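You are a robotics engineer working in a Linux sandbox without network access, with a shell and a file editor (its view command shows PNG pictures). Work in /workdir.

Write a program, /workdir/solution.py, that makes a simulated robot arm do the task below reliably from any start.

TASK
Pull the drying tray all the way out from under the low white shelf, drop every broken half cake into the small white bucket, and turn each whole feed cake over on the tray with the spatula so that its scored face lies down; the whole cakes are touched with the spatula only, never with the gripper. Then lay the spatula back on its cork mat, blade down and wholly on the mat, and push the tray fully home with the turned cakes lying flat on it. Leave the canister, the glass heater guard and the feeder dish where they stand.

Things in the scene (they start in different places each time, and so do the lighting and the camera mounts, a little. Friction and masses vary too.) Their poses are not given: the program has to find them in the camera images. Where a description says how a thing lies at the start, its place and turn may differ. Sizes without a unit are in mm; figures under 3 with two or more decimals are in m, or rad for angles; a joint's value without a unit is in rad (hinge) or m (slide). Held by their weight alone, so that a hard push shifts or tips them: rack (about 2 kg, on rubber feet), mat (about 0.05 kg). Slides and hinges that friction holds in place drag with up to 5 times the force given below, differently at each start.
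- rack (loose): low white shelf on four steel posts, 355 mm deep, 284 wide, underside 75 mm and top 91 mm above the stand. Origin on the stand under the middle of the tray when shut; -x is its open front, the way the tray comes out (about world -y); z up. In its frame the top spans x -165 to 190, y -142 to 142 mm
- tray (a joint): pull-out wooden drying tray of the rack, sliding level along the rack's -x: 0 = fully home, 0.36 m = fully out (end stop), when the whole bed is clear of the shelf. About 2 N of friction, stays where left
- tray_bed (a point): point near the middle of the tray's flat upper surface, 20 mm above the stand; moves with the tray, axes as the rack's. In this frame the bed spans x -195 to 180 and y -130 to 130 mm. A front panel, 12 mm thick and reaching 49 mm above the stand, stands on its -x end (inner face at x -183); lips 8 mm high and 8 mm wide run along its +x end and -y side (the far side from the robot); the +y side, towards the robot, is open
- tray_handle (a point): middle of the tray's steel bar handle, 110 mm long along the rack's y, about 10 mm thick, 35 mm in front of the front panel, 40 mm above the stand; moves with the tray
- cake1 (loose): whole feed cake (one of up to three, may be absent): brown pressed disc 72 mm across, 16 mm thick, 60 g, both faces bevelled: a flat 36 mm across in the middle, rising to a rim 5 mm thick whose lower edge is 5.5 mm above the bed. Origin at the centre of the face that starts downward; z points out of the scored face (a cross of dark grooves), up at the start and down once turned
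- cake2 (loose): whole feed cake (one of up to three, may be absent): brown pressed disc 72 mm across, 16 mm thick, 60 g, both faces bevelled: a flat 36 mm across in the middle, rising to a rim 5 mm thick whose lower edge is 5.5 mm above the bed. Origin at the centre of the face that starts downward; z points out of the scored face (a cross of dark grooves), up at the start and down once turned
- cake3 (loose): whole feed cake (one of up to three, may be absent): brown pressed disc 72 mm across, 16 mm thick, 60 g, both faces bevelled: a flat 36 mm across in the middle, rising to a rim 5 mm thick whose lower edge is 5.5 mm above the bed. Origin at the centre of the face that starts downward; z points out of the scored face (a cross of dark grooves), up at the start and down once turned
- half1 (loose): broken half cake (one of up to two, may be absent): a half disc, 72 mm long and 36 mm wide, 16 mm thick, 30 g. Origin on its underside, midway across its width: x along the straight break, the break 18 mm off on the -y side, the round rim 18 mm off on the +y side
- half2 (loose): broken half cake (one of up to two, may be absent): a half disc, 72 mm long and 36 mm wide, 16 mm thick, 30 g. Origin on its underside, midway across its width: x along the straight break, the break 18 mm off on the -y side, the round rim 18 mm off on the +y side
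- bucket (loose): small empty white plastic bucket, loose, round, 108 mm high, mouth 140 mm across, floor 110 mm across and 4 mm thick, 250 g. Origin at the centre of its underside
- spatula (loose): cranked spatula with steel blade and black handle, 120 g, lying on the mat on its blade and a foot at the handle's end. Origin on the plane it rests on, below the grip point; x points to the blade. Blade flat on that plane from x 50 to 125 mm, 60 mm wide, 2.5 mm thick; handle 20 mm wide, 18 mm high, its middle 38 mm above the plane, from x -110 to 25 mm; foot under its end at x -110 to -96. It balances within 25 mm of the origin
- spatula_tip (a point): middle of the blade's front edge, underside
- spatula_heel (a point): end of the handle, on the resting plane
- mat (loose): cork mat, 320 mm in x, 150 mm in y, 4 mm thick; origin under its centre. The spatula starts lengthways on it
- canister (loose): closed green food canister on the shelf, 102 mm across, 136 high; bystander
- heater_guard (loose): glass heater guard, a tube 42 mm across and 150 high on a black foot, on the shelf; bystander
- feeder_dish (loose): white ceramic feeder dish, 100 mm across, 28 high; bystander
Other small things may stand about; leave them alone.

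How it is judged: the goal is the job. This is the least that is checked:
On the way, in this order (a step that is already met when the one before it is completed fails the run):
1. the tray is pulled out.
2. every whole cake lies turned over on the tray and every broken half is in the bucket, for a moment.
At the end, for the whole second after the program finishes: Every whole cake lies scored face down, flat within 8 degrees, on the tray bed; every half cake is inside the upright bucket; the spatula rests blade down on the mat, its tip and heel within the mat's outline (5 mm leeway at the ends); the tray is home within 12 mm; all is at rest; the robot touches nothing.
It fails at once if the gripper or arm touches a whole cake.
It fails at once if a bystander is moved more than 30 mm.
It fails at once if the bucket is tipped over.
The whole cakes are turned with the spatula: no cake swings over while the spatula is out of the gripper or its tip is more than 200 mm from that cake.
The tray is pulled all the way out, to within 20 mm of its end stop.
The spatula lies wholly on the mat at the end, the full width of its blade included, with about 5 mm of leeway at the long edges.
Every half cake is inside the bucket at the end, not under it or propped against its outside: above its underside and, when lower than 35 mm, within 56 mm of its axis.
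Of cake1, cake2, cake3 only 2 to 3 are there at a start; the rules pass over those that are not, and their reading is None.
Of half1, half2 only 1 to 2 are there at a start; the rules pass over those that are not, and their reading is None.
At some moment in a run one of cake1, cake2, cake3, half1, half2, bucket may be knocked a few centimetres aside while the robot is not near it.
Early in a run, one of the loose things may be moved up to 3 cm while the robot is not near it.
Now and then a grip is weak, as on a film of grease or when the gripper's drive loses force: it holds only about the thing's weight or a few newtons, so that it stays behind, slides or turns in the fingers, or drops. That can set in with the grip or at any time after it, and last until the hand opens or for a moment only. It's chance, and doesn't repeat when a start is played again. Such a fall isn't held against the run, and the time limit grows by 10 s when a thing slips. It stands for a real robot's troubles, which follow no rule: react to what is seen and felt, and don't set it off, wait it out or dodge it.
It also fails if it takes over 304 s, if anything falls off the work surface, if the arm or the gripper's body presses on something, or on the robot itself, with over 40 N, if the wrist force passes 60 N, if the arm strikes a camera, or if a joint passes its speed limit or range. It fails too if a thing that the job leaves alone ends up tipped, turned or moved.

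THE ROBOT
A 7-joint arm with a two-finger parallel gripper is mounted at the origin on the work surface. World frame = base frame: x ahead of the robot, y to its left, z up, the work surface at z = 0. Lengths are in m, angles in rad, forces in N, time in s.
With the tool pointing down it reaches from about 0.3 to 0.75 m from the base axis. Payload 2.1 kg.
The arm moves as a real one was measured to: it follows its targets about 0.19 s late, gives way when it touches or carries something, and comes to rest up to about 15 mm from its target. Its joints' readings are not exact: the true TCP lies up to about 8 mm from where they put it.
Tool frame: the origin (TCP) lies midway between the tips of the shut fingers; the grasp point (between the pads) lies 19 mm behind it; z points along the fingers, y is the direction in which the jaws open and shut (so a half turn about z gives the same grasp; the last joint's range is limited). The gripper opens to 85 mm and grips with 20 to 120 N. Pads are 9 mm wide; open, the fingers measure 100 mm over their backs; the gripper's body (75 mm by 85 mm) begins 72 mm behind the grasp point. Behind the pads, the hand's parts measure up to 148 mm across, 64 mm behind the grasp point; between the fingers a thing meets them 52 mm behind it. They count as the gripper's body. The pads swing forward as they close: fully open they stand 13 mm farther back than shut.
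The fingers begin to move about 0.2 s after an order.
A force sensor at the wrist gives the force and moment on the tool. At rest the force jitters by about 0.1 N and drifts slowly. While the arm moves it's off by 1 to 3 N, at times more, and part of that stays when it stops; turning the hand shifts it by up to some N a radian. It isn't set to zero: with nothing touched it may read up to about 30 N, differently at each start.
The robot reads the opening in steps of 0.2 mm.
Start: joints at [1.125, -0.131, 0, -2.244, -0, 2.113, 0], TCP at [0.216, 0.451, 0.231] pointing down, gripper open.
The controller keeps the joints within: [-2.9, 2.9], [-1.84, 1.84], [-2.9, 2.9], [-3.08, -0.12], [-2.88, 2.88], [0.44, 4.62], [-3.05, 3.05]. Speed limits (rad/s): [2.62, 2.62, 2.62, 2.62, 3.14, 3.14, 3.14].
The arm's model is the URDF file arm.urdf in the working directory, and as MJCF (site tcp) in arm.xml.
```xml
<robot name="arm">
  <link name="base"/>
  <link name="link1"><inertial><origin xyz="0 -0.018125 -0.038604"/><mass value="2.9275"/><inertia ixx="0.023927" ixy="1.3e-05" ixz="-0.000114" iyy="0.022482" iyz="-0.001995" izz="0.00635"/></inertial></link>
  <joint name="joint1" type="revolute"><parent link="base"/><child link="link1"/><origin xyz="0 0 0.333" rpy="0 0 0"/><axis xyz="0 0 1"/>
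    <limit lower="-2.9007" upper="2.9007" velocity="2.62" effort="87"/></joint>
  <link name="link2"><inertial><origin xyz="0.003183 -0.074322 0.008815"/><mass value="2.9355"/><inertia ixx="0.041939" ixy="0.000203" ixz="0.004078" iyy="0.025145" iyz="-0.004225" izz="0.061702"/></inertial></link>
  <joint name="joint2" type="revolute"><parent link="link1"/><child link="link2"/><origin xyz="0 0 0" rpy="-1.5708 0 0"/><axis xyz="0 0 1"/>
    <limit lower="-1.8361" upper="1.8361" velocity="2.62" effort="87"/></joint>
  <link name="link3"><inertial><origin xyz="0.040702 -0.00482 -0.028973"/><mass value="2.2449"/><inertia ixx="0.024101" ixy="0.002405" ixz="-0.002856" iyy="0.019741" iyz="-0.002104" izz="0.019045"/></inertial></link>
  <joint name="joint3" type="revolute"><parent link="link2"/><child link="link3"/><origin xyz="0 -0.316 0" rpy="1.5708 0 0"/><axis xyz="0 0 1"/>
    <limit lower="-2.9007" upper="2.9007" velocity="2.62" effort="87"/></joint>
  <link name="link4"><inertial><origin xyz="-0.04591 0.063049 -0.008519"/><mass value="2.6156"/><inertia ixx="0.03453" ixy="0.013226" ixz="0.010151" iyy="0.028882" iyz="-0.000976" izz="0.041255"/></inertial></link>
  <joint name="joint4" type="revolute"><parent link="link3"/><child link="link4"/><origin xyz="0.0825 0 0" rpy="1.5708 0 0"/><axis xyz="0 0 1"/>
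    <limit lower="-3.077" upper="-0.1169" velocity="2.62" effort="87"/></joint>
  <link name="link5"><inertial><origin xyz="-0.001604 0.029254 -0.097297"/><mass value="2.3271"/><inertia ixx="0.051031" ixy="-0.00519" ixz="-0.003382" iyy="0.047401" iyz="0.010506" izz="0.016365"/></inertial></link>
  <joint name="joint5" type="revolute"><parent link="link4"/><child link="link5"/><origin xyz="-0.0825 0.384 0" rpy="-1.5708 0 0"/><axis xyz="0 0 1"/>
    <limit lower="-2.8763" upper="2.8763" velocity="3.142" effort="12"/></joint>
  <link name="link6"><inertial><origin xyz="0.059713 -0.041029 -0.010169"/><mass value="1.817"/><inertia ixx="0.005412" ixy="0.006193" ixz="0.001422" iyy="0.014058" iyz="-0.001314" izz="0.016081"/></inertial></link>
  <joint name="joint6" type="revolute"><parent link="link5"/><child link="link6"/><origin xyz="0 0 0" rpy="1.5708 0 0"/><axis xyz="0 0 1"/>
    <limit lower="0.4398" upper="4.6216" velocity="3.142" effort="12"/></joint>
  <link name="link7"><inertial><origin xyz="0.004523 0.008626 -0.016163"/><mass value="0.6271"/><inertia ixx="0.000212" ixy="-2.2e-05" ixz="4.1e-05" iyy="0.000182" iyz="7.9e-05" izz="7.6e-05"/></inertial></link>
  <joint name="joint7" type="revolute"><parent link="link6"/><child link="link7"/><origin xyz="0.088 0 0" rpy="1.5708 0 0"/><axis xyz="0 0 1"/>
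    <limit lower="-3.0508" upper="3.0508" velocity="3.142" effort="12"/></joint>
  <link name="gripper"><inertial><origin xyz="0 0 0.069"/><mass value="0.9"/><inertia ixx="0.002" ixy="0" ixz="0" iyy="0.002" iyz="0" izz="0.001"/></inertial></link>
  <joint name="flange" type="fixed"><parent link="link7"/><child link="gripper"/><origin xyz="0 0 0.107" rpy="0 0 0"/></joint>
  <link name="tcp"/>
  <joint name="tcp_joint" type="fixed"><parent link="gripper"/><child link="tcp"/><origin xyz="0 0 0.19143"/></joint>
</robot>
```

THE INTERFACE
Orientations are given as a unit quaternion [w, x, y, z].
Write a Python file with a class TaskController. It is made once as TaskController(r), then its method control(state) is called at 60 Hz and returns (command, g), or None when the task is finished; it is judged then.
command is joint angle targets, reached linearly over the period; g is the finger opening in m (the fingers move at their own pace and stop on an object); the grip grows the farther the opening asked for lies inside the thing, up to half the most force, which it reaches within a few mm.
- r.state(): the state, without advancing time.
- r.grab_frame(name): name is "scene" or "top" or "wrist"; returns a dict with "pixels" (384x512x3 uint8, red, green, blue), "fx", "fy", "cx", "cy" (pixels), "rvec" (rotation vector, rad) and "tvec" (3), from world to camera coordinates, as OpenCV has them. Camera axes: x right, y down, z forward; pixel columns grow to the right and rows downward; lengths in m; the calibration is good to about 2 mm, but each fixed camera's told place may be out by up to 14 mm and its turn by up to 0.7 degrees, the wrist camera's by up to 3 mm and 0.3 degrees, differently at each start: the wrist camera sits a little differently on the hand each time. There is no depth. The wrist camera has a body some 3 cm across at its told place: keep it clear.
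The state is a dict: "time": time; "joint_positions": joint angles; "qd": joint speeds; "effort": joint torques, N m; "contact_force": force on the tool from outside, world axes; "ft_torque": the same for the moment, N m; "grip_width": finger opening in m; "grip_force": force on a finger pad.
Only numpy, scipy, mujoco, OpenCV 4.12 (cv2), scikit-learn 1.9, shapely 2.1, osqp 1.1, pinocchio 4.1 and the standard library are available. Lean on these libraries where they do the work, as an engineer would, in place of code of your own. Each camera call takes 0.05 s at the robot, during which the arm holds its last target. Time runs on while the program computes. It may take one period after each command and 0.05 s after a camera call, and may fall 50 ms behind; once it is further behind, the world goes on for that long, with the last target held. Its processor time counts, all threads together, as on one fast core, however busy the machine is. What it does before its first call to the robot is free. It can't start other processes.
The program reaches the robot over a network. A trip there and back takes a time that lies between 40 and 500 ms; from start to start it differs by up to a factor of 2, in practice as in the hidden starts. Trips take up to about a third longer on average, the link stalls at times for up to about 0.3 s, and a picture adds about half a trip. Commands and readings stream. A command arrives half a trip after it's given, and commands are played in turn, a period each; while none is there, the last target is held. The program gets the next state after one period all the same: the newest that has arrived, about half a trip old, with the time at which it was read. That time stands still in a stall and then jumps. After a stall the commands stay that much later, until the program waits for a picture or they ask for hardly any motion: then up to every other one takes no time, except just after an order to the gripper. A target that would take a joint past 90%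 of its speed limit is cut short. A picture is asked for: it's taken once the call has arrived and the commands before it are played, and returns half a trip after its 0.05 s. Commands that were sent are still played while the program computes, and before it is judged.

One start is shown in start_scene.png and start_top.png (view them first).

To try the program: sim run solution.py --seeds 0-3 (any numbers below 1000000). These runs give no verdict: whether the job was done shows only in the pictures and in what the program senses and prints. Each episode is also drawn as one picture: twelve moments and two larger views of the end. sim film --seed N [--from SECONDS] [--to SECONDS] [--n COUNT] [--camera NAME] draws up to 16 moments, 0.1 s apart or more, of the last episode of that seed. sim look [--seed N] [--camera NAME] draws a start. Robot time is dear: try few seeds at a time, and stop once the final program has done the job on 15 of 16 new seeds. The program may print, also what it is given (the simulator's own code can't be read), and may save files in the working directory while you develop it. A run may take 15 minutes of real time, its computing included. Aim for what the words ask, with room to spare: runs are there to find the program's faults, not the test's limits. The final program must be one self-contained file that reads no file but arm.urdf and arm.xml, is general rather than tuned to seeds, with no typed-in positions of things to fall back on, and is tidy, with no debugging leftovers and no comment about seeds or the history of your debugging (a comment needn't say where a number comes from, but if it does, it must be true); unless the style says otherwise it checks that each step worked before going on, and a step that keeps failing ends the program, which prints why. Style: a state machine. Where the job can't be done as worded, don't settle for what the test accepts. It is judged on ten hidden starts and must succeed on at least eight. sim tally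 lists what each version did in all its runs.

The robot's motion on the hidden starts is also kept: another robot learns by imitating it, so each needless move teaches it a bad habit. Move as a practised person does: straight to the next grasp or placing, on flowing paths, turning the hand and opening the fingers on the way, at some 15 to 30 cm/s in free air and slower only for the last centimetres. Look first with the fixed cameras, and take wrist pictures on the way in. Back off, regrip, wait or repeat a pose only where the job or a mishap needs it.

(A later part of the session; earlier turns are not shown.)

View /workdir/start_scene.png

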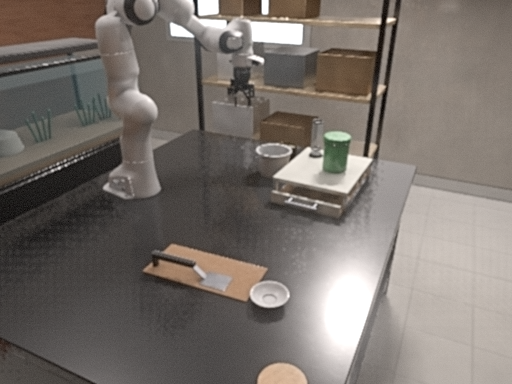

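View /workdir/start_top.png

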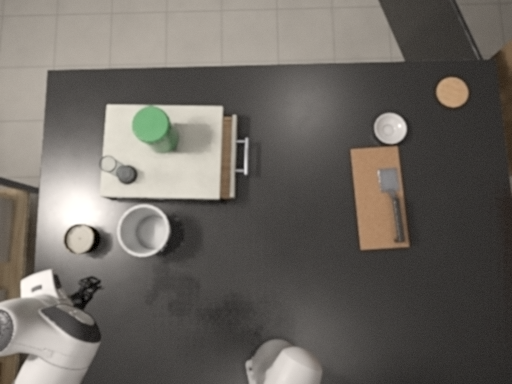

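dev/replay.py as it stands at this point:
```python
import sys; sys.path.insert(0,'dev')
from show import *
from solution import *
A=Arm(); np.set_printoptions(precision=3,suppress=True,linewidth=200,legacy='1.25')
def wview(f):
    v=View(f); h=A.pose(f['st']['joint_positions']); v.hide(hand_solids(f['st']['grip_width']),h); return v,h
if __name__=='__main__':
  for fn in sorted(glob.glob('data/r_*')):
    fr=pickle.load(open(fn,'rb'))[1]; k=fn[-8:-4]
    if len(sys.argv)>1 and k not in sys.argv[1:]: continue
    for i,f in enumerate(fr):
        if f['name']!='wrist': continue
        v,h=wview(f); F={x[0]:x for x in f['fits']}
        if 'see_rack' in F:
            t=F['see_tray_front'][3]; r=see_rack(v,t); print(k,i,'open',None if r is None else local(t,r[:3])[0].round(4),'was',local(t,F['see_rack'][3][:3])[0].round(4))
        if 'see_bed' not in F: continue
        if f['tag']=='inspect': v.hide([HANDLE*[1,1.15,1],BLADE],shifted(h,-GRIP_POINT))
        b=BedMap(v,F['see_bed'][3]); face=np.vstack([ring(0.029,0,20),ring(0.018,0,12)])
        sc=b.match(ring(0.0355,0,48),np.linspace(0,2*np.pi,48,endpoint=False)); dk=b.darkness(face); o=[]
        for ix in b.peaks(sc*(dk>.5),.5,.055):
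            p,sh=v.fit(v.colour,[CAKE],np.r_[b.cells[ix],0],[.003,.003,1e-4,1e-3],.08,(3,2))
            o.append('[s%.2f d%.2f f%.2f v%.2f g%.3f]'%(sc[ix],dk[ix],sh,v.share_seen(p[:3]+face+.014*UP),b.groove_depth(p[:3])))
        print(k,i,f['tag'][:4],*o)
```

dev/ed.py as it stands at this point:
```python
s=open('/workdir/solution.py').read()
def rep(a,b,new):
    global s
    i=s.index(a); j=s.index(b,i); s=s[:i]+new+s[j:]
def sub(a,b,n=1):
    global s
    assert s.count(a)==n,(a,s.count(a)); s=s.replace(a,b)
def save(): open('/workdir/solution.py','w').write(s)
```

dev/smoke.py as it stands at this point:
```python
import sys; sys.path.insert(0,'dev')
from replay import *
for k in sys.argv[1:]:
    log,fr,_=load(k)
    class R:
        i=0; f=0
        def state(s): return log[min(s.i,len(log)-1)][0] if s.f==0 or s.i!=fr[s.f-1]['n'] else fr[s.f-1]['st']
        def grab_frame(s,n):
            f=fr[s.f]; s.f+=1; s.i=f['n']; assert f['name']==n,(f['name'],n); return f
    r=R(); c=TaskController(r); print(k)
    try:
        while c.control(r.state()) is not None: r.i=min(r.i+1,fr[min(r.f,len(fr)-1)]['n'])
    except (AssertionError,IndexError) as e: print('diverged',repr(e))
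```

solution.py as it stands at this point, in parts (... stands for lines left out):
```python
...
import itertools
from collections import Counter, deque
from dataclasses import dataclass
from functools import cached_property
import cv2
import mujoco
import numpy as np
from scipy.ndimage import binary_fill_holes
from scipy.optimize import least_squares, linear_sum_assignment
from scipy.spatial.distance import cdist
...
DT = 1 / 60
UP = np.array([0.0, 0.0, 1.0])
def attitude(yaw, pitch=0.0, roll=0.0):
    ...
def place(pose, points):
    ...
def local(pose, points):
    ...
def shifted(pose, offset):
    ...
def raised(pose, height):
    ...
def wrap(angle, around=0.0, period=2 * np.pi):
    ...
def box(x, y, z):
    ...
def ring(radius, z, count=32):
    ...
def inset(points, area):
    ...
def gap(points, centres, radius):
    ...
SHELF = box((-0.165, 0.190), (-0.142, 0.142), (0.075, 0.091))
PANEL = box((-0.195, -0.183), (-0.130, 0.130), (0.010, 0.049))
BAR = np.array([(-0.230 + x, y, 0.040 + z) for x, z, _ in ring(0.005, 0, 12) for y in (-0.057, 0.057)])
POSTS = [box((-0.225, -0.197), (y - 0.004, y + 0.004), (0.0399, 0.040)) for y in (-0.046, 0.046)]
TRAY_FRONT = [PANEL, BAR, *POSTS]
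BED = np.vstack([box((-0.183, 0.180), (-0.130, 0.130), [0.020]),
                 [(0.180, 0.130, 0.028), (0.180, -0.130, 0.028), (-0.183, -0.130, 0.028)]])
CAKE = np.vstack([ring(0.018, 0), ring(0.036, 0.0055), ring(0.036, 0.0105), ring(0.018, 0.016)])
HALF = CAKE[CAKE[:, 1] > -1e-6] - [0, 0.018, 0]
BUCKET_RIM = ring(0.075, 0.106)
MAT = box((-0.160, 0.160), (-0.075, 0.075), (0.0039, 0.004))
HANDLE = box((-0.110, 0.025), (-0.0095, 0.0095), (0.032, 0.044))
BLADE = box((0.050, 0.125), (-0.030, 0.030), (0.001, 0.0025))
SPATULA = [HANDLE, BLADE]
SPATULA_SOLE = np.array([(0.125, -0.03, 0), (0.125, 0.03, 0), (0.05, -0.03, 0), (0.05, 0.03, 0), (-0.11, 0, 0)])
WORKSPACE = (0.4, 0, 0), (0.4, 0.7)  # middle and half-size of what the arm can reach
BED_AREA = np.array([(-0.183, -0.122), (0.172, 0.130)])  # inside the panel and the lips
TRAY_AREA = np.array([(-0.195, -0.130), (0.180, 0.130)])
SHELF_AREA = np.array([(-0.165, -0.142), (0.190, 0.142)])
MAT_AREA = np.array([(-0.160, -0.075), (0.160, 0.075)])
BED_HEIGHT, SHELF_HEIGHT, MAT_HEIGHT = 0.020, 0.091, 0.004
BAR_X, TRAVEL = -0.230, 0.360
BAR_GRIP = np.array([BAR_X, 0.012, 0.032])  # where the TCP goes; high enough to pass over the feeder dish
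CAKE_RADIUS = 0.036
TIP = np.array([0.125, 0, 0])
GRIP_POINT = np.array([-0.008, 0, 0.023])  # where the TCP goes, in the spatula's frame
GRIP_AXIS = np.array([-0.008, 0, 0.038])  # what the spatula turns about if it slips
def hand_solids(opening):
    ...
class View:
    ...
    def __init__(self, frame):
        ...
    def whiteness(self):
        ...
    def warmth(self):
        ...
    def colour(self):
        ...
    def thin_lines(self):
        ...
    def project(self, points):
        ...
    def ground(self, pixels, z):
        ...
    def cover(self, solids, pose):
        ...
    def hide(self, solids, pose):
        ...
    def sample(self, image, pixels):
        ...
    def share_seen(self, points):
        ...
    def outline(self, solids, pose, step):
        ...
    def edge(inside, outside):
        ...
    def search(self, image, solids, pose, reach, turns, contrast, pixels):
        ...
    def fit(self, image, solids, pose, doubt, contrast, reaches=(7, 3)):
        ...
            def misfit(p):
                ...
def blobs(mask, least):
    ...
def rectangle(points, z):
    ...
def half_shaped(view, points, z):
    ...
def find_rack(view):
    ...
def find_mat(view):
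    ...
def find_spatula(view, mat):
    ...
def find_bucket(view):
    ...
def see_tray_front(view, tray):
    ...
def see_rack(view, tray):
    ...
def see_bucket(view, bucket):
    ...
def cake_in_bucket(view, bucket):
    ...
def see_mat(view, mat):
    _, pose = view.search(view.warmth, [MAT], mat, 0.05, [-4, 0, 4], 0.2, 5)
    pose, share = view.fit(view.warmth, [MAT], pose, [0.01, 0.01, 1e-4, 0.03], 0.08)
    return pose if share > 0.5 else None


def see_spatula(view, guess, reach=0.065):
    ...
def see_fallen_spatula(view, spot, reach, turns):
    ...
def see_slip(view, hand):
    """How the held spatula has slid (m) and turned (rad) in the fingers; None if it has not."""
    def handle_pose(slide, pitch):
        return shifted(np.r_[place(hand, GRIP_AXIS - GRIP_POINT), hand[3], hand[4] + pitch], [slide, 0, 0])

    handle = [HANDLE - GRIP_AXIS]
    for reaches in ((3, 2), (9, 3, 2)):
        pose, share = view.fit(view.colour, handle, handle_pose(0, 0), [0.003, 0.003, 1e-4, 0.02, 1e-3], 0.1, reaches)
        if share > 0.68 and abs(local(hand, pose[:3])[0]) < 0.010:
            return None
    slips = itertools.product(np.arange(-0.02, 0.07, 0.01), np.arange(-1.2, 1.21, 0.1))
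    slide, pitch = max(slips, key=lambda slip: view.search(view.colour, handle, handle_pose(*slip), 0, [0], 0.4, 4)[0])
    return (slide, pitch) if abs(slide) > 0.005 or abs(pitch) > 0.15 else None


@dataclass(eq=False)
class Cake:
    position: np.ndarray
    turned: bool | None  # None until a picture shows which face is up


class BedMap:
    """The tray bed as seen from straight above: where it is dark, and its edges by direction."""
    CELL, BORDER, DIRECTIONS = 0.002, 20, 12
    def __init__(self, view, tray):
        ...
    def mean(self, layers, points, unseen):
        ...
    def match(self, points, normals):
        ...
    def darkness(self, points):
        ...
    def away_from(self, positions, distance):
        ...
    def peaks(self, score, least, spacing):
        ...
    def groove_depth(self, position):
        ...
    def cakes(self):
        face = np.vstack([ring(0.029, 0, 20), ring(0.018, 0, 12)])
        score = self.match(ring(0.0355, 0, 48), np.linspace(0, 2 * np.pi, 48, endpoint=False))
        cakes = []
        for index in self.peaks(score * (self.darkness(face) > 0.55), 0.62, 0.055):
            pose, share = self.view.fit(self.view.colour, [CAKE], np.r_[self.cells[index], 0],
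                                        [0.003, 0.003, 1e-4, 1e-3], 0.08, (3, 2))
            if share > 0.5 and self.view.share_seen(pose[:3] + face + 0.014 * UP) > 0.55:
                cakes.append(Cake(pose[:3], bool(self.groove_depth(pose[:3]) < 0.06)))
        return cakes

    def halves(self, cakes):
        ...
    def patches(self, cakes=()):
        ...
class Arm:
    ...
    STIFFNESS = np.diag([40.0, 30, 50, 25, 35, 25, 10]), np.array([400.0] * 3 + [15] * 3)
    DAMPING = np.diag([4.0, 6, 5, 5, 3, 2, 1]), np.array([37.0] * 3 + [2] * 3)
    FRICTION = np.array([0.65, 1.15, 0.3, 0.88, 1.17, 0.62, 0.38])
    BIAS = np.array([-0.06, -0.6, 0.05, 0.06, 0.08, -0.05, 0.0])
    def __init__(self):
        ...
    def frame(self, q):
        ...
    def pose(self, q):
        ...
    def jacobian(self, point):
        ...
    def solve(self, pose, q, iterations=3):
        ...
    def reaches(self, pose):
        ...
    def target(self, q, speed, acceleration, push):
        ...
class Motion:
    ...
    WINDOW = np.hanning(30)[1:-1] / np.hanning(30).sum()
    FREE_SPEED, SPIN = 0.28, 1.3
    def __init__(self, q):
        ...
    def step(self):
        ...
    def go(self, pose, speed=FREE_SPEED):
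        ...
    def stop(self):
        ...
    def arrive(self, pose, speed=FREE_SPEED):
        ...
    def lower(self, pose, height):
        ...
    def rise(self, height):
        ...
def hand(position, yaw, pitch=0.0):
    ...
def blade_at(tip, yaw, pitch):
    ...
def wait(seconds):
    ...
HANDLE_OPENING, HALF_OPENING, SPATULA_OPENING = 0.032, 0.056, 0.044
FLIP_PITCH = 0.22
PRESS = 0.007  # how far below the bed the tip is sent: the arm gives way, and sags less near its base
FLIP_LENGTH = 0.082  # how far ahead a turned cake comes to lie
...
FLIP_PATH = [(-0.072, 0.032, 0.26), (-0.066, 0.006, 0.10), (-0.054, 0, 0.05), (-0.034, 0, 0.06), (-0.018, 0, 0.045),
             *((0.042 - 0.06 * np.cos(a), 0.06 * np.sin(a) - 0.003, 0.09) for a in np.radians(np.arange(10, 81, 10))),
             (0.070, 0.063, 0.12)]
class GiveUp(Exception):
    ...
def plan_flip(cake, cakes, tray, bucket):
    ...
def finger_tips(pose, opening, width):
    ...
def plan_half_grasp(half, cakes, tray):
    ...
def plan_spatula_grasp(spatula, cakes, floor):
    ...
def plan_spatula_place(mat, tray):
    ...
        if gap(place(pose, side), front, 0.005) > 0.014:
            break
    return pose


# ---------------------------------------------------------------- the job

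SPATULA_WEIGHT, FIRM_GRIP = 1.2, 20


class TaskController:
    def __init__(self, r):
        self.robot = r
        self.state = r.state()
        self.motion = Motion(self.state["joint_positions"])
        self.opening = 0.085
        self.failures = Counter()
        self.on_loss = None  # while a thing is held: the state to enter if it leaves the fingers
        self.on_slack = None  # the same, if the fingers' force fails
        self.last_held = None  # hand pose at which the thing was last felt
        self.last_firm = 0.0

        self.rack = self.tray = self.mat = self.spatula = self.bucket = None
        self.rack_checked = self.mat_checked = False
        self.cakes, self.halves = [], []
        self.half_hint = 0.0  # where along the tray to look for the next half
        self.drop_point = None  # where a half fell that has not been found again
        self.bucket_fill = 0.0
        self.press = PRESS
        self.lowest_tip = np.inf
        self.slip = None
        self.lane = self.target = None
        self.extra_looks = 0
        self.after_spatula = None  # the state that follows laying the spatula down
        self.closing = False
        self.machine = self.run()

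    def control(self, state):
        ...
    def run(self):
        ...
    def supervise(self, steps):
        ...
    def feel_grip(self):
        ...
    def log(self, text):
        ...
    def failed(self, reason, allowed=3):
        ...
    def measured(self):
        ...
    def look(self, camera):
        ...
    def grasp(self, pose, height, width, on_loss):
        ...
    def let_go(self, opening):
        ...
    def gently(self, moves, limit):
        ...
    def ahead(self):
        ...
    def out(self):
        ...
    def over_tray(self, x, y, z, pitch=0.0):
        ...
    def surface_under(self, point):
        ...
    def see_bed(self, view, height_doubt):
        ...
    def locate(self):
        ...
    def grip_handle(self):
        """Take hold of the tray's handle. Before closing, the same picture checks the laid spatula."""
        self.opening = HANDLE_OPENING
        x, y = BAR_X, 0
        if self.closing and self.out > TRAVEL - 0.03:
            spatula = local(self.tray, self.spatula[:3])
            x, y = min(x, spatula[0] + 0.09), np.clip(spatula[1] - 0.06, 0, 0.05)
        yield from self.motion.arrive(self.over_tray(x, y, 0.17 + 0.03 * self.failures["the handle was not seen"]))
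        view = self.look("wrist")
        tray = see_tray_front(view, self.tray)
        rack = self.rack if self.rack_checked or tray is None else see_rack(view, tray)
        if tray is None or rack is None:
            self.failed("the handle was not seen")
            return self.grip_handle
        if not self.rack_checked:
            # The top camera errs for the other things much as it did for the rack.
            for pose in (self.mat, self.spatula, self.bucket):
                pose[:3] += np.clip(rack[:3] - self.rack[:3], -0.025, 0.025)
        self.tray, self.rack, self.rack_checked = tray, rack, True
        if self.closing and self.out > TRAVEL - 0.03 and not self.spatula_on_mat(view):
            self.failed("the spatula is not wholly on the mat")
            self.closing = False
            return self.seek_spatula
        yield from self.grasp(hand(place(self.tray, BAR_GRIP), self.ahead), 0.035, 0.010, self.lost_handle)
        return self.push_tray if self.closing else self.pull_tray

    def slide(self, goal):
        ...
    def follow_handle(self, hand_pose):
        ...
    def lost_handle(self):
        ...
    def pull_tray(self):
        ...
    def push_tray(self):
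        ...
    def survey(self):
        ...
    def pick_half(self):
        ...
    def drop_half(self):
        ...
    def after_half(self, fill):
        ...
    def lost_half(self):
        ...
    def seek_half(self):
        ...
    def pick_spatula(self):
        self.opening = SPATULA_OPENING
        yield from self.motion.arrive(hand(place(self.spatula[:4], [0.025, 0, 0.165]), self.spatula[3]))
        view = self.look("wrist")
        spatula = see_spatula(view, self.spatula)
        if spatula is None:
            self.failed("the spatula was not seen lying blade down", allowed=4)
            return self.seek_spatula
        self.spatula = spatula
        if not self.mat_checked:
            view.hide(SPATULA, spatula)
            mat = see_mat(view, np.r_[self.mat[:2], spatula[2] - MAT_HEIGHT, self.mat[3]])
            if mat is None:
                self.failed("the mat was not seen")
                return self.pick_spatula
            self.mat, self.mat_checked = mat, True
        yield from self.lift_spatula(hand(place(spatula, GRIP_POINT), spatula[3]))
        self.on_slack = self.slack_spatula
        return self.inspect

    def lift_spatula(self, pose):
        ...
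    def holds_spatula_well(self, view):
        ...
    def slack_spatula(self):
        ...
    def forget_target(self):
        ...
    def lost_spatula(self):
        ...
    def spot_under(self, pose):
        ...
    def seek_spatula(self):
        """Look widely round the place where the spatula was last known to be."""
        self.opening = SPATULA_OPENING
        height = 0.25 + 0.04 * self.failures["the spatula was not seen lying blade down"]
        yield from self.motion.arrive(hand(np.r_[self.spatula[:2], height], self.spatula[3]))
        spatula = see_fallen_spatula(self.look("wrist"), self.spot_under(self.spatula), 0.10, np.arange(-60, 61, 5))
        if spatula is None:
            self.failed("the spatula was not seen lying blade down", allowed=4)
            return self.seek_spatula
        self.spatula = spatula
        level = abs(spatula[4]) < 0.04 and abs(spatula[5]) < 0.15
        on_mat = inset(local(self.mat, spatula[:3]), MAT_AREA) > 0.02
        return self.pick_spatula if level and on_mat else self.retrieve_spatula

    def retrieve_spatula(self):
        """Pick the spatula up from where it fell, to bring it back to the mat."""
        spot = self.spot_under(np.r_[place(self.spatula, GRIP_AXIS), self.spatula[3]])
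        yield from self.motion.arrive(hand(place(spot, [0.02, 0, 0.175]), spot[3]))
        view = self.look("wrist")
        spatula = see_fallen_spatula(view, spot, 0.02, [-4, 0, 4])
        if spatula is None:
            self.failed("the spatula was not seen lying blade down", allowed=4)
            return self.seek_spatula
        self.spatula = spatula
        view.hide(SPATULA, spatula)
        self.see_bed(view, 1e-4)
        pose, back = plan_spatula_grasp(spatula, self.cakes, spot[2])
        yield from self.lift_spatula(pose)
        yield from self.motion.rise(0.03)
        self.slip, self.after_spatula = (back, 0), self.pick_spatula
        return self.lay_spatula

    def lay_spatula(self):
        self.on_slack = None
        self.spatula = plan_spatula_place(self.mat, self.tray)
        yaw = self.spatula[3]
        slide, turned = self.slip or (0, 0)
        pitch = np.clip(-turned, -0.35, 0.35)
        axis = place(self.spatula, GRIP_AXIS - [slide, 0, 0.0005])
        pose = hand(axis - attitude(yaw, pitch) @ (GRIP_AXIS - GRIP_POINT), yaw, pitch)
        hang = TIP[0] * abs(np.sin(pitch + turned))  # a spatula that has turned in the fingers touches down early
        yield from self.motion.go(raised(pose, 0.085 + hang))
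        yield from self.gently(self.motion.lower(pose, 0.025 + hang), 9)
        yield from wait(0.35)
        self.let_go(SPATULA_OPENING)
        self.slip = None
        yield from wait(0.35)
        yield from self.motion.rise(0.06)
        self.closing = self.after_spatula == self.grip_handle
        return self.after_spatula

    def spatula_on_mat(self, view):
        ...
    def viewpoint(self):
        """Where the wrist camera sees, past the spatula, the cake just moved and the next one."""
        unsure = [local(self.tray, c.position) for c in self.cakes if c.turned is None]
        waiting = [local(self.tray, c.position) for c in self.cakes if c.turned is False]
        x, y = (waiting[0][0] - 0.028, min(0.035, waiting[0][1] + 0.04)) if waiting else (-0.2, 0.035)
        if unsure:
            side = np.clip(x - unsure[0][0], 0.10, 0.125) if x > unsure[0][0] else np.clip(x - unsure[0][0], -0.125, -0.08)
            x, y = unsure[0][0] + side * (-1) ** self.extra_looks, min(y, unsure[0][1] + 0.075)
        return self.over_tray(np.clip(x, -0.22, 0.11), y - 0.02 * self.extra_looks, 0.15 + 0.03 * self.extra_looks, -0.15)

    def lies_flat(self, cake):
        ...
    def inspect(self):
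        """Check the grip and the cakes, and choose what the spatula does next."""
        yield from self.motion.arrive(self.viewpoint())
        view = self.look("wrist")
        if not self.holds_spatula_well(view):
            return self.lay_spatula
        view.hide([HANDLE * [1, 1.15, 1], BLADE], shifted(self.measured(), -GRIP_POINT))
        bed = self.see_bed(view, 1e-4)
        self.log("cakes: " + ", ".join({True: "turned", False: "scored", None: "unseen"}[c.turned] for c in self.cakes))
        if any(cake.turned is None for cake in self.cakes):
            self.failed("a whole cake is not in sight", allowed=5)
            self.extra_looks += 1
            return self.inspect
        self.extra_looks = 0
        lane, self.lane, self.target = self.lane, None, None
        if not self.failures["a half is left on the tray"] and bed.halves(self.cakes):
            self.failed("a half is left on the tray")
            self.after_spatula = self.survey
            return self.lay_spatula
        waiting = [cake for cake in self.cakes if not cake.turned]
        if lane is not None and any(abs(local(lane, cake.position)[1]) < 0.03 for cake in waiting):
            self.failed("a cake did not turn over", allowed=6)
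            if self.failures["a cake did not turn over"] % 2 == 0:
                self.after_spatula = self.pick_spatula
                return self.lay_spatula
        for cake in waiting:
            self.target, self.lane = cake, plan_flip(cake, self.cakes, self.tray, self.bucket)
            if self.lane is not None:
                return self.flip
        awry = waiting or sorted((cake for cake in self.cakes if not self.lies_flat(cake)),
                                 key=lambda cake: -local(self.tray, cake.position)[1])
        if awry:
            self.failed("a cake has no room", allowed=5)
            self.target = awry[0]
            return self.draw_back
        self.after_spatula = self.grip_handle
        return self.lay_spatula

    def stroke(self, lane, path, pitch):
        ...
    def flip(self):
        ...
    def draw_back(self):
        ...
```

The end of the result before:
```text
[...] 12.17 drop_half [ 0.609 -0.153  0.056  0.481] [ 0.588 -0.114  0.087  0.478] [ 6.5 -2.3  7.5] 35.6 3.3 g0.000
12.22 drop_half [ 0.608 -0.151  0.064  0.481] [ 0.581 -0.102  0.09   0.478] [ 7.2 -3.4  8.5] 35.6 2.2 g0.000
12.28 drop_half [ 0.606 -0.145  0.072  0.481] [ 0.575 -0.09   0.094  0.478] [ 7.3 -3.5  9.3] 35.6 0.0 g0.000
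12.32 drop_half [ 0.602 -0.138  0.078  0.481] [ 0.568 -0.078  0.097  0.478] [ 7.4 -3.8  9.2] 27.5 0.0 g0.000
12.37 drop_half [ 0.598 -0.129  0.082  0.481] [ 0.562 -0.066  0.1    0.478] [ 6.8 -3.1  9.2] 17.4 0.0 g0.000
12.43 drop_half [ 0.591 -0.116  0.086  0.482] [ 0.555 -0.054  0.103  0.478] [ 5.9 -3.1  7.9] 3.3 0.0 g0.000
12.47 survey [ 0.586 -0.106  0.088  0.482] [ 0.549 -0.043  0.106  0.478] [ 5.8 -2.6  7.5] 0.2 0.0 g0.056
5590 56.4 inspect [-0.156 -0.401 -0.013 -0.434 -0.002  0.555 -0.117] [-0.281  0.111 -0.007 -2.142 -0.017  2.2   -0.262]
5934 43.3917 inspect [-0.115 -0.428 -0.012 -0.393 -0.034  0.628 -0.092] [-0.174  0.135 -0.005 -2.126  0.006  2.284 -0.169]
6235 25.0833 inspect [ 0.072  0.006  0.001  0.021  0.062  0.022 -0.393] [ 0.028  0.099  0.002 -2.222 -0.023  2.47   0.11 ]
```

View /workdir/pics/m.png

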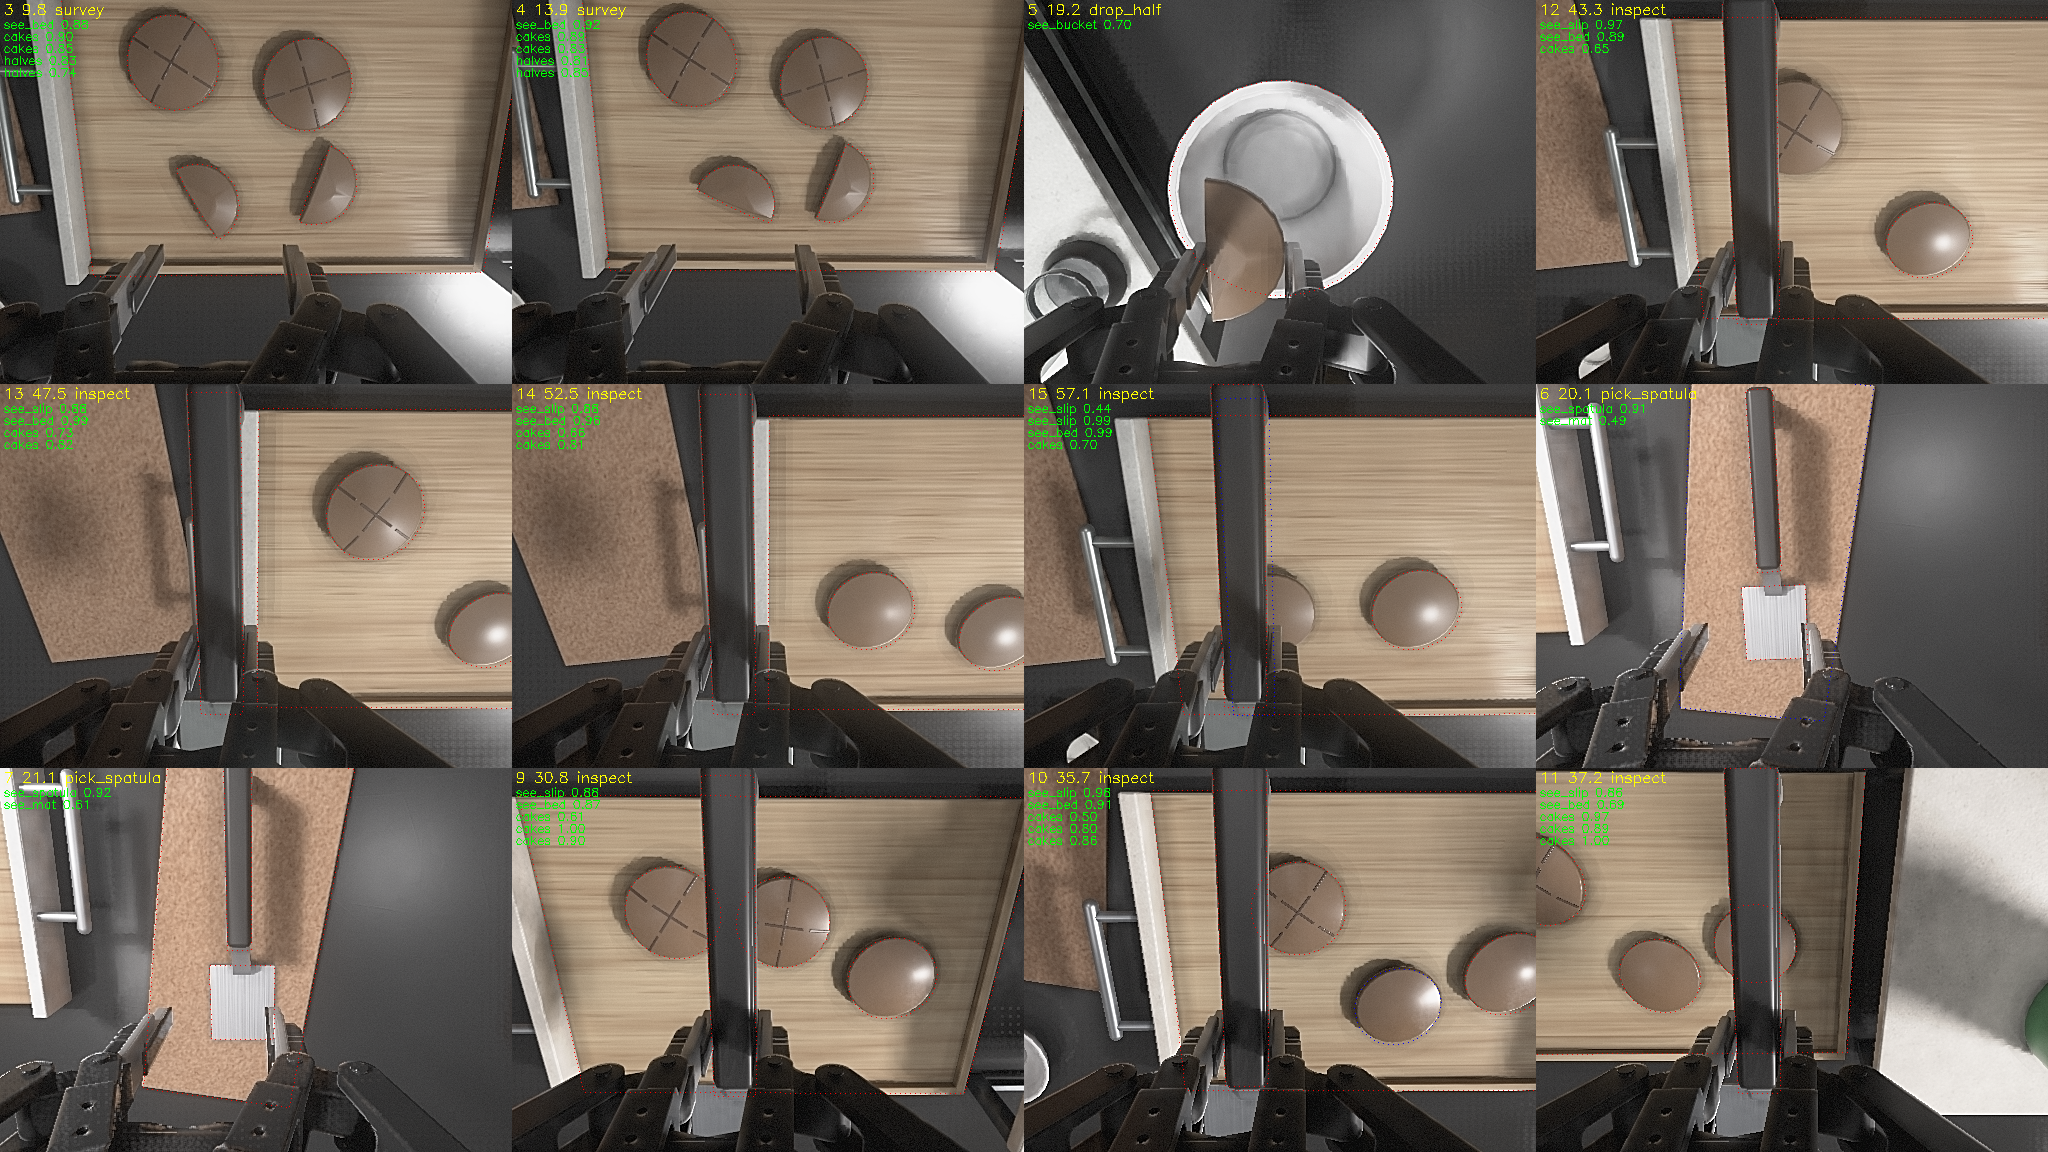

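```bash
cd /workdir && cat > dev/t10.py <<'E'
import sys,time; sys.path.insert(0,'dev')
from replay import *
M=[];C=[];ims=[]
for fn in sorted(glob.glob('data/r_*')):
  for i,f in enumerate(pickle.load(open(fn,'rb'))[1]):
    if f['name']!='wrist': continue
    v,h=wview(f); F={x[0]:x for x in f['fits']}
    if 'see_mat' in F:
        v.hide(SPATULA,F['see_spatula'][3]); p0=F['see_mat'][2]
        a=v.fit(v.warmth,[MAT],p0,[.01,.01,1e-4,.03],.08); b=v.fit(v.warmth,[MAT],p0,[.01,.01,.003,.03],.08,(7,4,3))
        print(fn[-8:-4],i,'%.2f %.2f'%(a[1],b[1]),(b[0]-a[0])*1e3)
    if f['tag']=='inspect': v.hide([HANDLE*[1,1.15,1],BLADE],shifted(h,-GRIP_POINT))
    for x in f['fits']:
        if x[0]=='cakes':
            r=[v.fit(v.colour,[CAKE],x[2],d,.08,re) for d,re in (([.003,.003,1e-4,1e-3],(3,2)),([.003,.003,1e-4,1e-3],(4,3,2)),([.003,.003,1e-4,1e-3],(6,3,2)))]
            r=[(a[0],a[1]) for a in r]
            C.append([a[1] for a in r])
            if r[0][1]<.66:
                print('   cake',fn[-8:-4],i,['%.2f'%a[1] for a in r],(r[2][0]-r[0][0])[:2]*1e3,(r[0][0]-x[2])[:2]*1e3)
                g=dict(f); g['fits']=[('',[CAKE],0,r[0][0],0),('',[CAKE],0,r[2][0],1)]; im=np.pad(draw(g),((80,80),(80,80),(0,0))); u=v.project(x[2][:3]+.008*UP).astype(int)+80
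                ims.append(cv2.resize(im[u[1]-70:u[1]+70,u[0]-70:u[0]+70],None,fx=2,fy=2))
print(np.mean(C,0),np.percentile(C,[0,2,5,10],axis=0)); cv2.imwrite('pics/m.png',tile(ims[:24],6))
E
python dev/t10.py
```

View /workdir/pics/m.png

```text
   cake 5542 3 ['0.65', '0.67', '0.65'] [ 0.073 -0.039] [-1.005 -1.227]
5564 9 0.82 1.00 [0.793 3.091 9.625 0.822]
   cake 5564 11 ['0.63', '0.89', '0.89'] [-2.823 -1.887] [0.925 1.714]
6147 9 0.65 1.00 [ 3.506 -1.16   6.592 16.808]
   cake 6147 14 ['0.66', '0.66', '0.67'] [ 0.096 -0.363] [1.293 0.258]
   cake 6147 15 ['0.65', '0.63', '0.65'] [-0.    0.01] [0.276 0.219]
3283 6 0.71 1.00 [-5.802 -0.213  9.412 -3.505]
   cake 3283 14 ['0.63', '0.63', '0.63'] [-0.003  0.249] [1.282 1.61 ]
   cake 3283 22 ['0.65', '0.66', '0.65'] [ 0.043 -0.101] [1.336 1.268]
5542 6 0.76 1.00 [-5.066 -1.935  8.444 -1.14 ]
3283 6 0.72 1.00 [-5.702 -0.197  9.25  -4.104]
   cake 3283 11 ['0.65', '0.68', '0.71'] [-0.059  0.185] [1.557 1.616]
   cake 3283 13 ['0.63', '0.65', '0.63'] [ 0.041 -0.017] [0.768 0.154]
8219 10 0.77 1.00 [-5.671 -0.298  8.453 -1.729]
   cake 8219 13 ['0.58', '0.62', '0.67'] [1.964 1.394] [-0.071  0.088]
6950 9 0.97 1.00 [-5.74   2.697  8.825  1.042]
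4825 8 0.76 0.98 [-5.353  1.481  7.605  0.914]
6905 7 0.96 1.00 [-4.688  3.967  9.095  0.98 ]
7061 8 0.53 1.00 [-5.46   2.033  7.951 18.981]
6905 6 0.96 1.00 [-4.493  3.86   8.797  0.726]
   cake 6905 10 ['0.65', '0.67', '0.65'] [0.091 0.058] [1.047 0.534]
6935 8 0.66 0.99 [ 2.757 -1.306  4.896  8.647]
   cake 6935 12 ['0.62', '0.70', '0.80'] [-0.53  -0.634] [-0.461  0.097]
4825 14 0.59 1.00 [ 3.592 -0.392  7.243 -0.967]
6935 6 0.49 0.99 [-0.306 -1.488  6.398  2.742]
6935 7 0.61 0.98 [4.574 0.041 6.152 1.161]
   cake 6935 11 ['0.65', '0.68', '0.67'] [-0.141  0.153] [1.059 0.86 ]
5934 6 0.92 0.99 [ 4.978  1.735  8.137 -1.645]
   cake 5934 8 ['0.64', '0.66', '0.91'] [-2.387 -1.571] [0.26  0.948]
   cake 5934 10 ['0.62', '0.64', '0.65'] [ 0.048 -0.007] [0.525 0.822]
6235 6 0.67 0.99 [  4.006  -1.588   8.059 -16.133]
   cake 6235 9 ['0.61', '0.61', '0.61'] [-0.008 -0.013] [-0.606 -0.351]
   cake 6235 10 ['0.50', '0.50', '0.48'] [-0.069 -0.037] [-0.188  0.333]
5590 10 0.68 1.00 [ 0.66   1.386  6.497 -2.042]
   cake 5590 11 ['0.61', '0.61', '0.63'] [-0.088 -0.117] [-1.198 -1.107]
   cake 5590 12 ['0.65', '0.65', '0.65'] [-0.042 -0.012] [-0.188  1.979]
   cake 5590 14 ['0.66', '0.67', '0.67'] [-0.023  0.068] [-0.114  0.475]
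[0.834 0.835 0.837] [[0.5   0.5   0.484]
 [0.628 0.638 0.649]
 [0.651 0.662 0.667]
 [0.698 0.683 0.706]]
```

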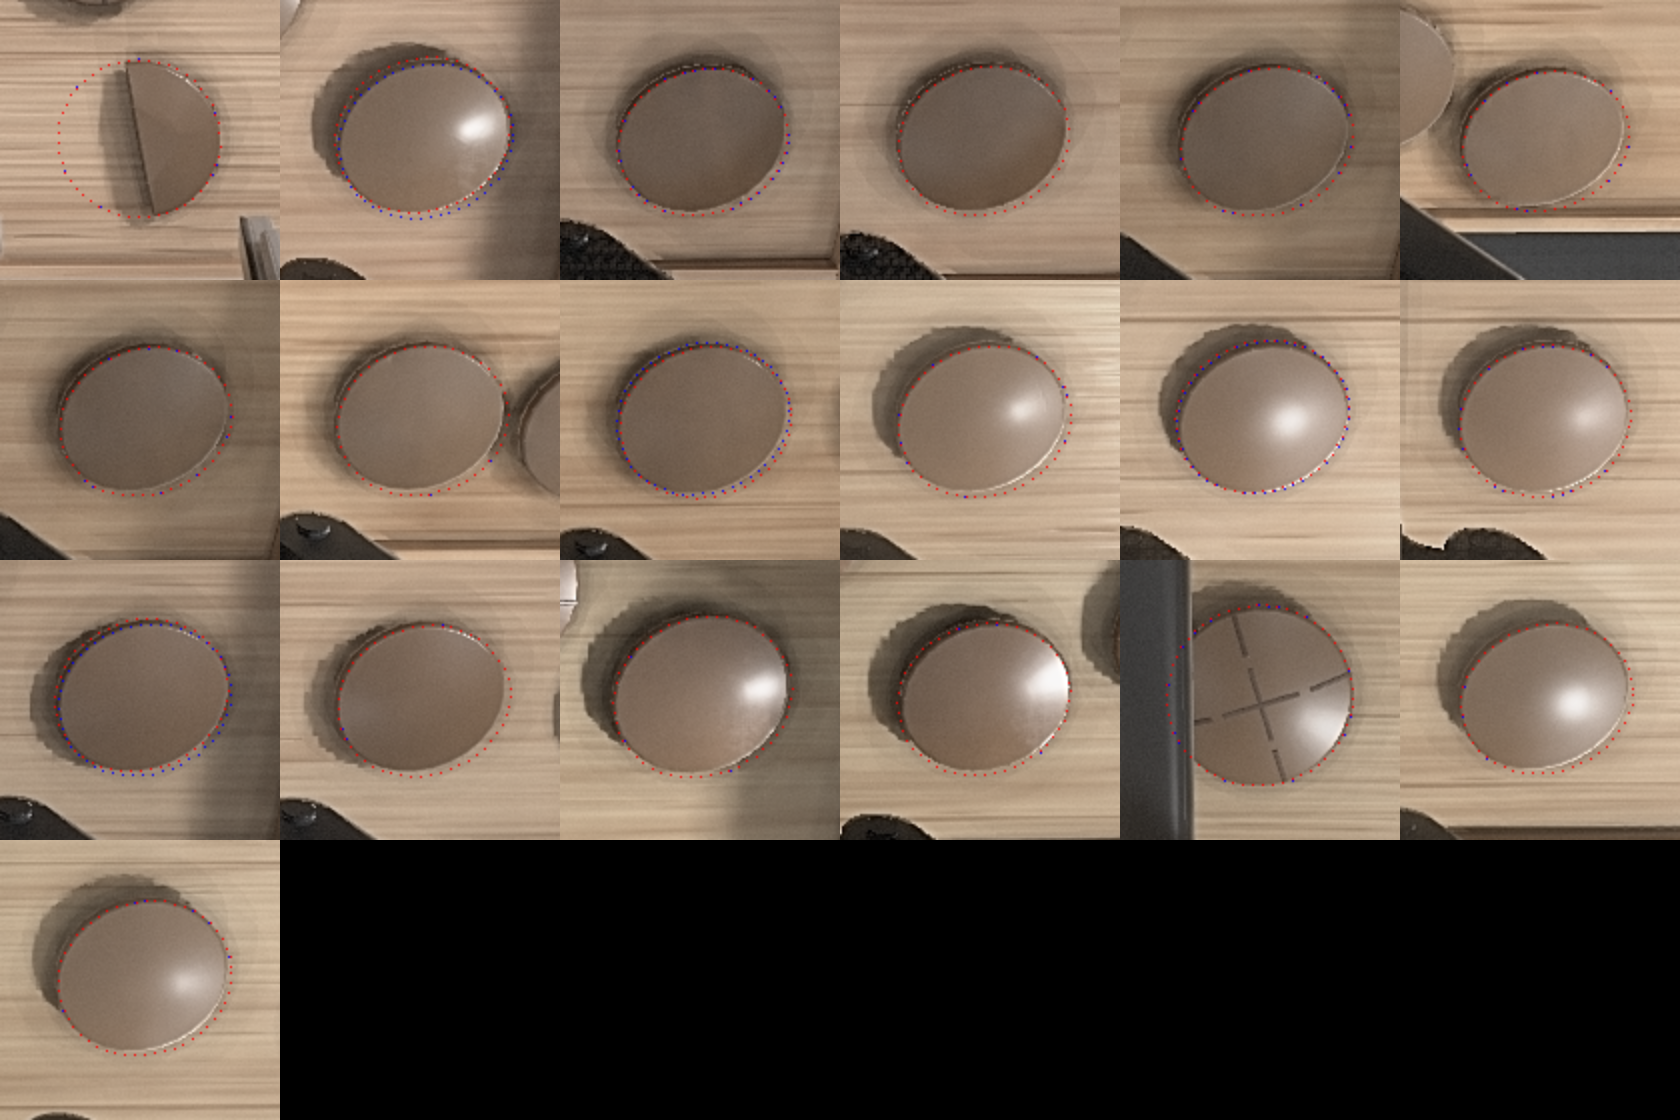

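```bash
cd /workdir && cat > dev/t10.py <<'E'
import sys,time; sys.path.insert(0,'dev')
from replay import *
for fn in sorted(glob.glob('data/r_*')):
  for i,f in enumerate(pickle.load(open(fn,'rb'))[1]):
    if f['name']!='wrist': continue
    v,h=wview(f); F={x[0]:x for x in f['fits']}
    if 'see_mat' in F:
        v.hide(SPATULA,F['see_spatula'][3]); p0=F['see_mat'][2]; im=(v.rgb[...,0]-v.rgb[...,2])/150
        a=v.fit(im,[MAT],p0,[.01,.01,1e-4,.03],.05,(7,4,3)); b=v.fit(im,[MAT],p0,[.01,.01,.003,.03],.05,(7,4,3)); c=v.fit(v.colour,[MAT],p0,[.01,.01,.003,.03],.15,(7,4,3))
        print(fn[-8:-4],i,'%.2f %.2f %.2f'%(a[1],b[1],c[1]),(b[0]-a[0])*1e3,(c[0]-a[0])*1e3, 'z',p0[2].round(4),f['mem']['tray'][2].round(4))
E
python dev/t10.py
```

```text
5564 9 0.87 0.87 0.89 [0.12  0.554 2.408 0.171] [0.164 0.737 2.625 1.315] z 0.0019 0.0044
6147 9 1.00 1.00 1.00 [ 0.327 -0.103  0.568  0.096] [-0.055  0.138 -0.011 -1.032] z 0.0013 0.0052
3283 6 1.00 1.00 1.00 [-1.479  0.399  2.6   -0.896] [-1.383  0.574  2.735 -1.656] z 0.0011 0.0054
5542 6 1.00 1.00 1.00 [-0.631 -0.041  0.997 -0.235] [-1.043  0.122  1.639  0.262] z 0.0052 0.0076
3283 6 1.00 1.00 1.00 [-1.419  0.388  2.487 -1.076] [-1.345  0.581  2.615 -2.055] z 0.0012 0.0054
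8219 10 1.00 1.00 1.00 [-0.676  0.217  1.008  0.091] [-0.747  0.331  1.272 -0.121] z 0.0009 0.0028
6950 9 1.00 1.00 1.00 [-1.296  0.194  2.052 -0.963] [-1.187  0.257  2.089 -0.307] z 0.0 0.0026
4825 8 1.00 1.00 1.00 [-0.001 -0.002  0.014  0.046] [0.039 0.175 0.419 0.374] z 0.0051 0.0047
6905 7 1.00 0.99 1.00 [-0.754  0.305  1.379 -0.902] [-0.763  0.459  1.646  0.116] z 0.002 0.0057
7061 8 1.00 1.00 1.00 [-0.418  0.132  0.602  0.524] [-0.385  0.28   0.859  0.608] z 0.0041 0.006
6905 6 0.98 0.98 1.00 [-0.627  0.243  1.132 -0.415] [-0.598  0.362  1.302  0.333] z 0.0023 0.0042
6935 8 1.00 1.00 1.00 [-5.777  1.28  -1.778 -0.606] [-6.125  1.437 -1.869 -1.156] z 0.0053 0.0049
4825 14 1.00 1.00 0.99 [ 0.221  0.016 -0.263  0.085] [0.    0.191 0.144 0.842] z 0.0055 0.0066
6935 6 1.00 1.00 1.00 [ 0.005  0.032 -0.376 -0.148] [ 0.02   0.098 -0.422 -0.253] z 0.0037 0.0051
6935 7 1.00 1.00 1.00 [-0.306  0.08  -0.436 -0.277] [-0.434  0.184 -0.443 -0.472] z 0.0039 0.0051
5934 6 1.00 1.00 1.00 [ 0.54   0.027  0.818 -0.204] [ 0.392  0.183  1.06  -2.022] z 0.0031 0.0062
6235 6 1.00 1.00 1.00 [ 0.581 -0.229  1.067 -0.734] [ 0.295  0.008  0.877 -1.34 ] z 0.0024 0.0059
5590 10 1.00 1.00 1.00 [-0.567 -0.04  -0.627 -0.17 ] [-0.446  0.093 -0.489  0.391] z 0.0048 0.0052
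```

```bash
cd /workdir && python - <<'E'
import sys; sys.path.insert(0,'dev')
from ed import *
sub('''    pose, share = view.fit(view.warmth, [MAT], pose, [0.01, 0.01, 1e-4, 0.03], 0.08)
''','''    cork = (view.rgb[..., 0] - view.rgb[..., 2]) / 150  # unlike warmth, this does not bleed onto a dark table
    pose, share = view.fit(cork, [MAT], pose, [0.01, 0.01, 1e-4, 0.03], 0.05, (7, 4, 3))
''')
sub("if share > 0.5 and self.view.share_seen(pose[:3] + face","if share > 0.4 and self.view.share_seen(pose[:3] + face")
sub('''            side = np.clip(x - unsure[0][0], 0.10, 0.125) if x > unsure[0][0] else np.clip(x - unsure[0][0], -0.125, -0.08)
            x, y = unsure[0][0] + side * (-1) ** self.extra_looks, min(y, unsure[0][1] + 0.075)
        return self.over_tray(np.clip(x, -0.22, 0.11), y - 0.02 * self.extra_looks, 0.15 + 0.03 * self.extra_looks, -0.15)
''','''            moved = unsure[0]
            side = np.clip(x - moved[0], *((0.10, 0.125) if x > moved[0] else (-0.125, -0.08)))
            x, y = moved[0] + side * (-1) ** extra, min(y, moved[1] + 0.075)
        return self.over_tray(np.clip(x, -0.22, 0.11), y - 0.02 * extra, 0.15 + 0.03 * extra, -0.15)
''')
sub('''        unsure = [local(self.tray''','''        extra = self.extra_looks
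        unsure = [local(self.tray''')
sub('''        self.log("cakes: " + ", ".join({True: "turned", False: "scored", None: "unseen"}[c.turned] for c in self.cakes))
''','''        self.log("cakes: " + ", ".join(str(cake) for cake in self.cakes))
''')
sub('''which face is up
''','''which face is up

    def __str__(self):
        return {True: "turned", False: "scored face up", None: "unseen"}[self.turned]
''')
sub('''            self.failed("the spatula was not seen lying blade down", allowed=4)
''','''            self.failed(SPATULA_UNSEEN, allowed=4)
''',3)
sub('self.failures["the spatula was not seen lying blade down"]','self.failures[SPATULA_UNSEEN]')
sub("SPATULA_WEIGHT, FIRM_GRIP = 1.2, 20\n",'SPATULA_WEIGHT, FIRM_GRIP = 1.2, 20\nSPATULA_UNSEEN = "the spatula was not seen lying blade down"\n')
sub("self.slip, self.after_spatula = (back, 0), self.pick_spatula","self.slip, self.after_spatula = (back, 0), self.pick_spatula")
sub("        self.slip = None\n        self.lane = self.target = None\n","        self.slip = None  # how the held spatula has slid and turned in the fingers\n        self.lane = self.target = None  # the way of the next flip, and its cake\n")
sub("        self.bucket_fill = 0.0\n","        self.bucket_fill = 0.0  # area of cake last seen in the bucket\n")
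sub("        self.closing = False\n        self.machine","        self.closing = False  # whether the handle is gripped to push the tray home\n        self.machine")
save()
E
awk 'length>120{print FILENAME": "FNR": "length}' solution.py; python - <<'E'
import ast,re
s=open('/workdir/solution.py').read(); t=ast.parse(s)
names=set()
for n in ast.walk(t):
    if isinstance(n,(ast.FunctionDef,ast.ClassDef)): names.add(n.name)
    if isinstance(n,ast.Name) and isinstance(n.ctx,ast.Store): names.add(n.id)
    if isinstance(n,ast.Attribute) and isinstance(n.ctx,ast.Store): names.add(n.attr)
    if isinstance(n,ast.alias): names.add(n.asname or n.name)
print([n for n in names if len(re.findall(r'\b%s\b'%n,s))<2])
E
python dev/smoke.py 8219 | tail -3; sed -n 1120,1200p solution.py
```

```text
['__str__']
  51.7 s  push_tray
  55.9 s  the tray stands 1 mm out
  55.9 s  the job is done
        self.after_spatula = self.pick_spatula
        return False

    def slack_spatula(self):
        self.forget_target()
        goal = self.motion.goal
        yield from self.motion.arrive(raised(goal, max(0.11 + 0.15 * goal[4] - goal[2], 0)), 0.15)
        if not self.holds_spatula_well(self.look("wrist")):
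            return self.lay_spatula
        self.on_slack = self.slack_spatula
        return self.inspect

    def forget_target(self):
        if self.target is not None:
            self.target.turned = None
        self.lane = None

    def lost_spatula(self):
        if self.last_held is not None:
            self.spatula = self.last_held
        self.forget_target()
        yield from self.motion.rise(0.03)
        return self.seek_spatula

    def spot_under(self, pose):
        return np.r_[pose[:2], self.surface_under(pose[:3]), pose[3]]

    def seek_spatula(self):
        """Look widely round the place where the spatula was last known to be."""
        self.opening = SPATULA_OPENING
        height = 0.25 + 0.04 * self.failures[SPATULA_UNSEEN]
        yield from self.motion.arrive(hand(np.r_[self.spatula[:2], height], self.spatula[3]))
        spatula = see_fallen_spatula(self.look("wrist"), self.spot_under(self.spatula), 0.10, np.arange(-60, 61, 5))
        if spatula is None:
            self.failed(SPATULA_UNSEEN, allowed=4)
            return self.seek_spatula
        self.spatula = spatula
        level = abs(spatula[4]) < 0.04 and abs(spatula[5]) < 0.15
        on_mat = inset(local(self.mat, spatula[:3]), MAT_AREA) > 0.02
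        return self.pick_spatula if level and on_mat else self.retrieve_spatula

    def retrieve_spatula(self):
        """Pick the spatula up from where it fell, to bring it back to the mat."""
        spot = self.spot_under(np.r_[place(self.spatula, GRIP_AXIS), self.spatula[3]])
        yield from self.motion.arrive(hand(place(spot, [0.02, 0, 0.175]), spot[3]))
        view = self.look("wrist")
        spatula = see_fallen_spatula(view, spot, 0.02, [-4, 0, 4])
        if spatula is None:
            self.failed(SPATULA_UNSEEN, allowed=4)
            return self.seek_spatula
        self.spatula = spatula
        view.hide(SPATULA, spatula)
        self.see_bed(view, 1e-4)
        pose, back = plan_spatula_grasp(spatula, self.cakes, spot[2])
        yield from self.lift_spatula(pose)
        yield from self.motion.rise(0.03)
        self.slip, self.after_spatula = (back, 0), self.pick_spatula
        return self.lay_spatula

    def lay_spatula(self):
        self.on_slack = None
        self.spatula = plan_spatula_place(self.mat, self.tray)
        yaw = self.spatula[3]
        slide, turned = self.slip or (0, 0)
        pitch = np.clip(-turned, -0.35, 0.35)
        axis = place(self.spatula, GRIP_AXIS - [slide, 0, 0.0005])
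        pose = hand(axis - attitude(yaw, pitch) @ (GRIP_AXIS - GRIP_POINT), yaw, pitch)
        hang = TIP[0] * abs(np.sin(pitch + turned))  # a spatula that has turned in the fingers touches down early
        yield from self.motion.go(raised(pose, 0.085 + hang))
        yield from self.gently(self.motion.lower(pose, 0.025 + hang), 9)
        yield from wait(0.35)
        self.let_go(SPATULA_OPENING)
        self.slip = None
        yield from wait(0.35)
        yield from self.motion.rise(0.06)
        self.closing = self.after_spatula == self.grip_handle
        return self.after_spatula

    def spatula_on_mat(self, view):
        spatula = see_spatula(view, self.spatula, 0.04)
        if spatula is None:
```

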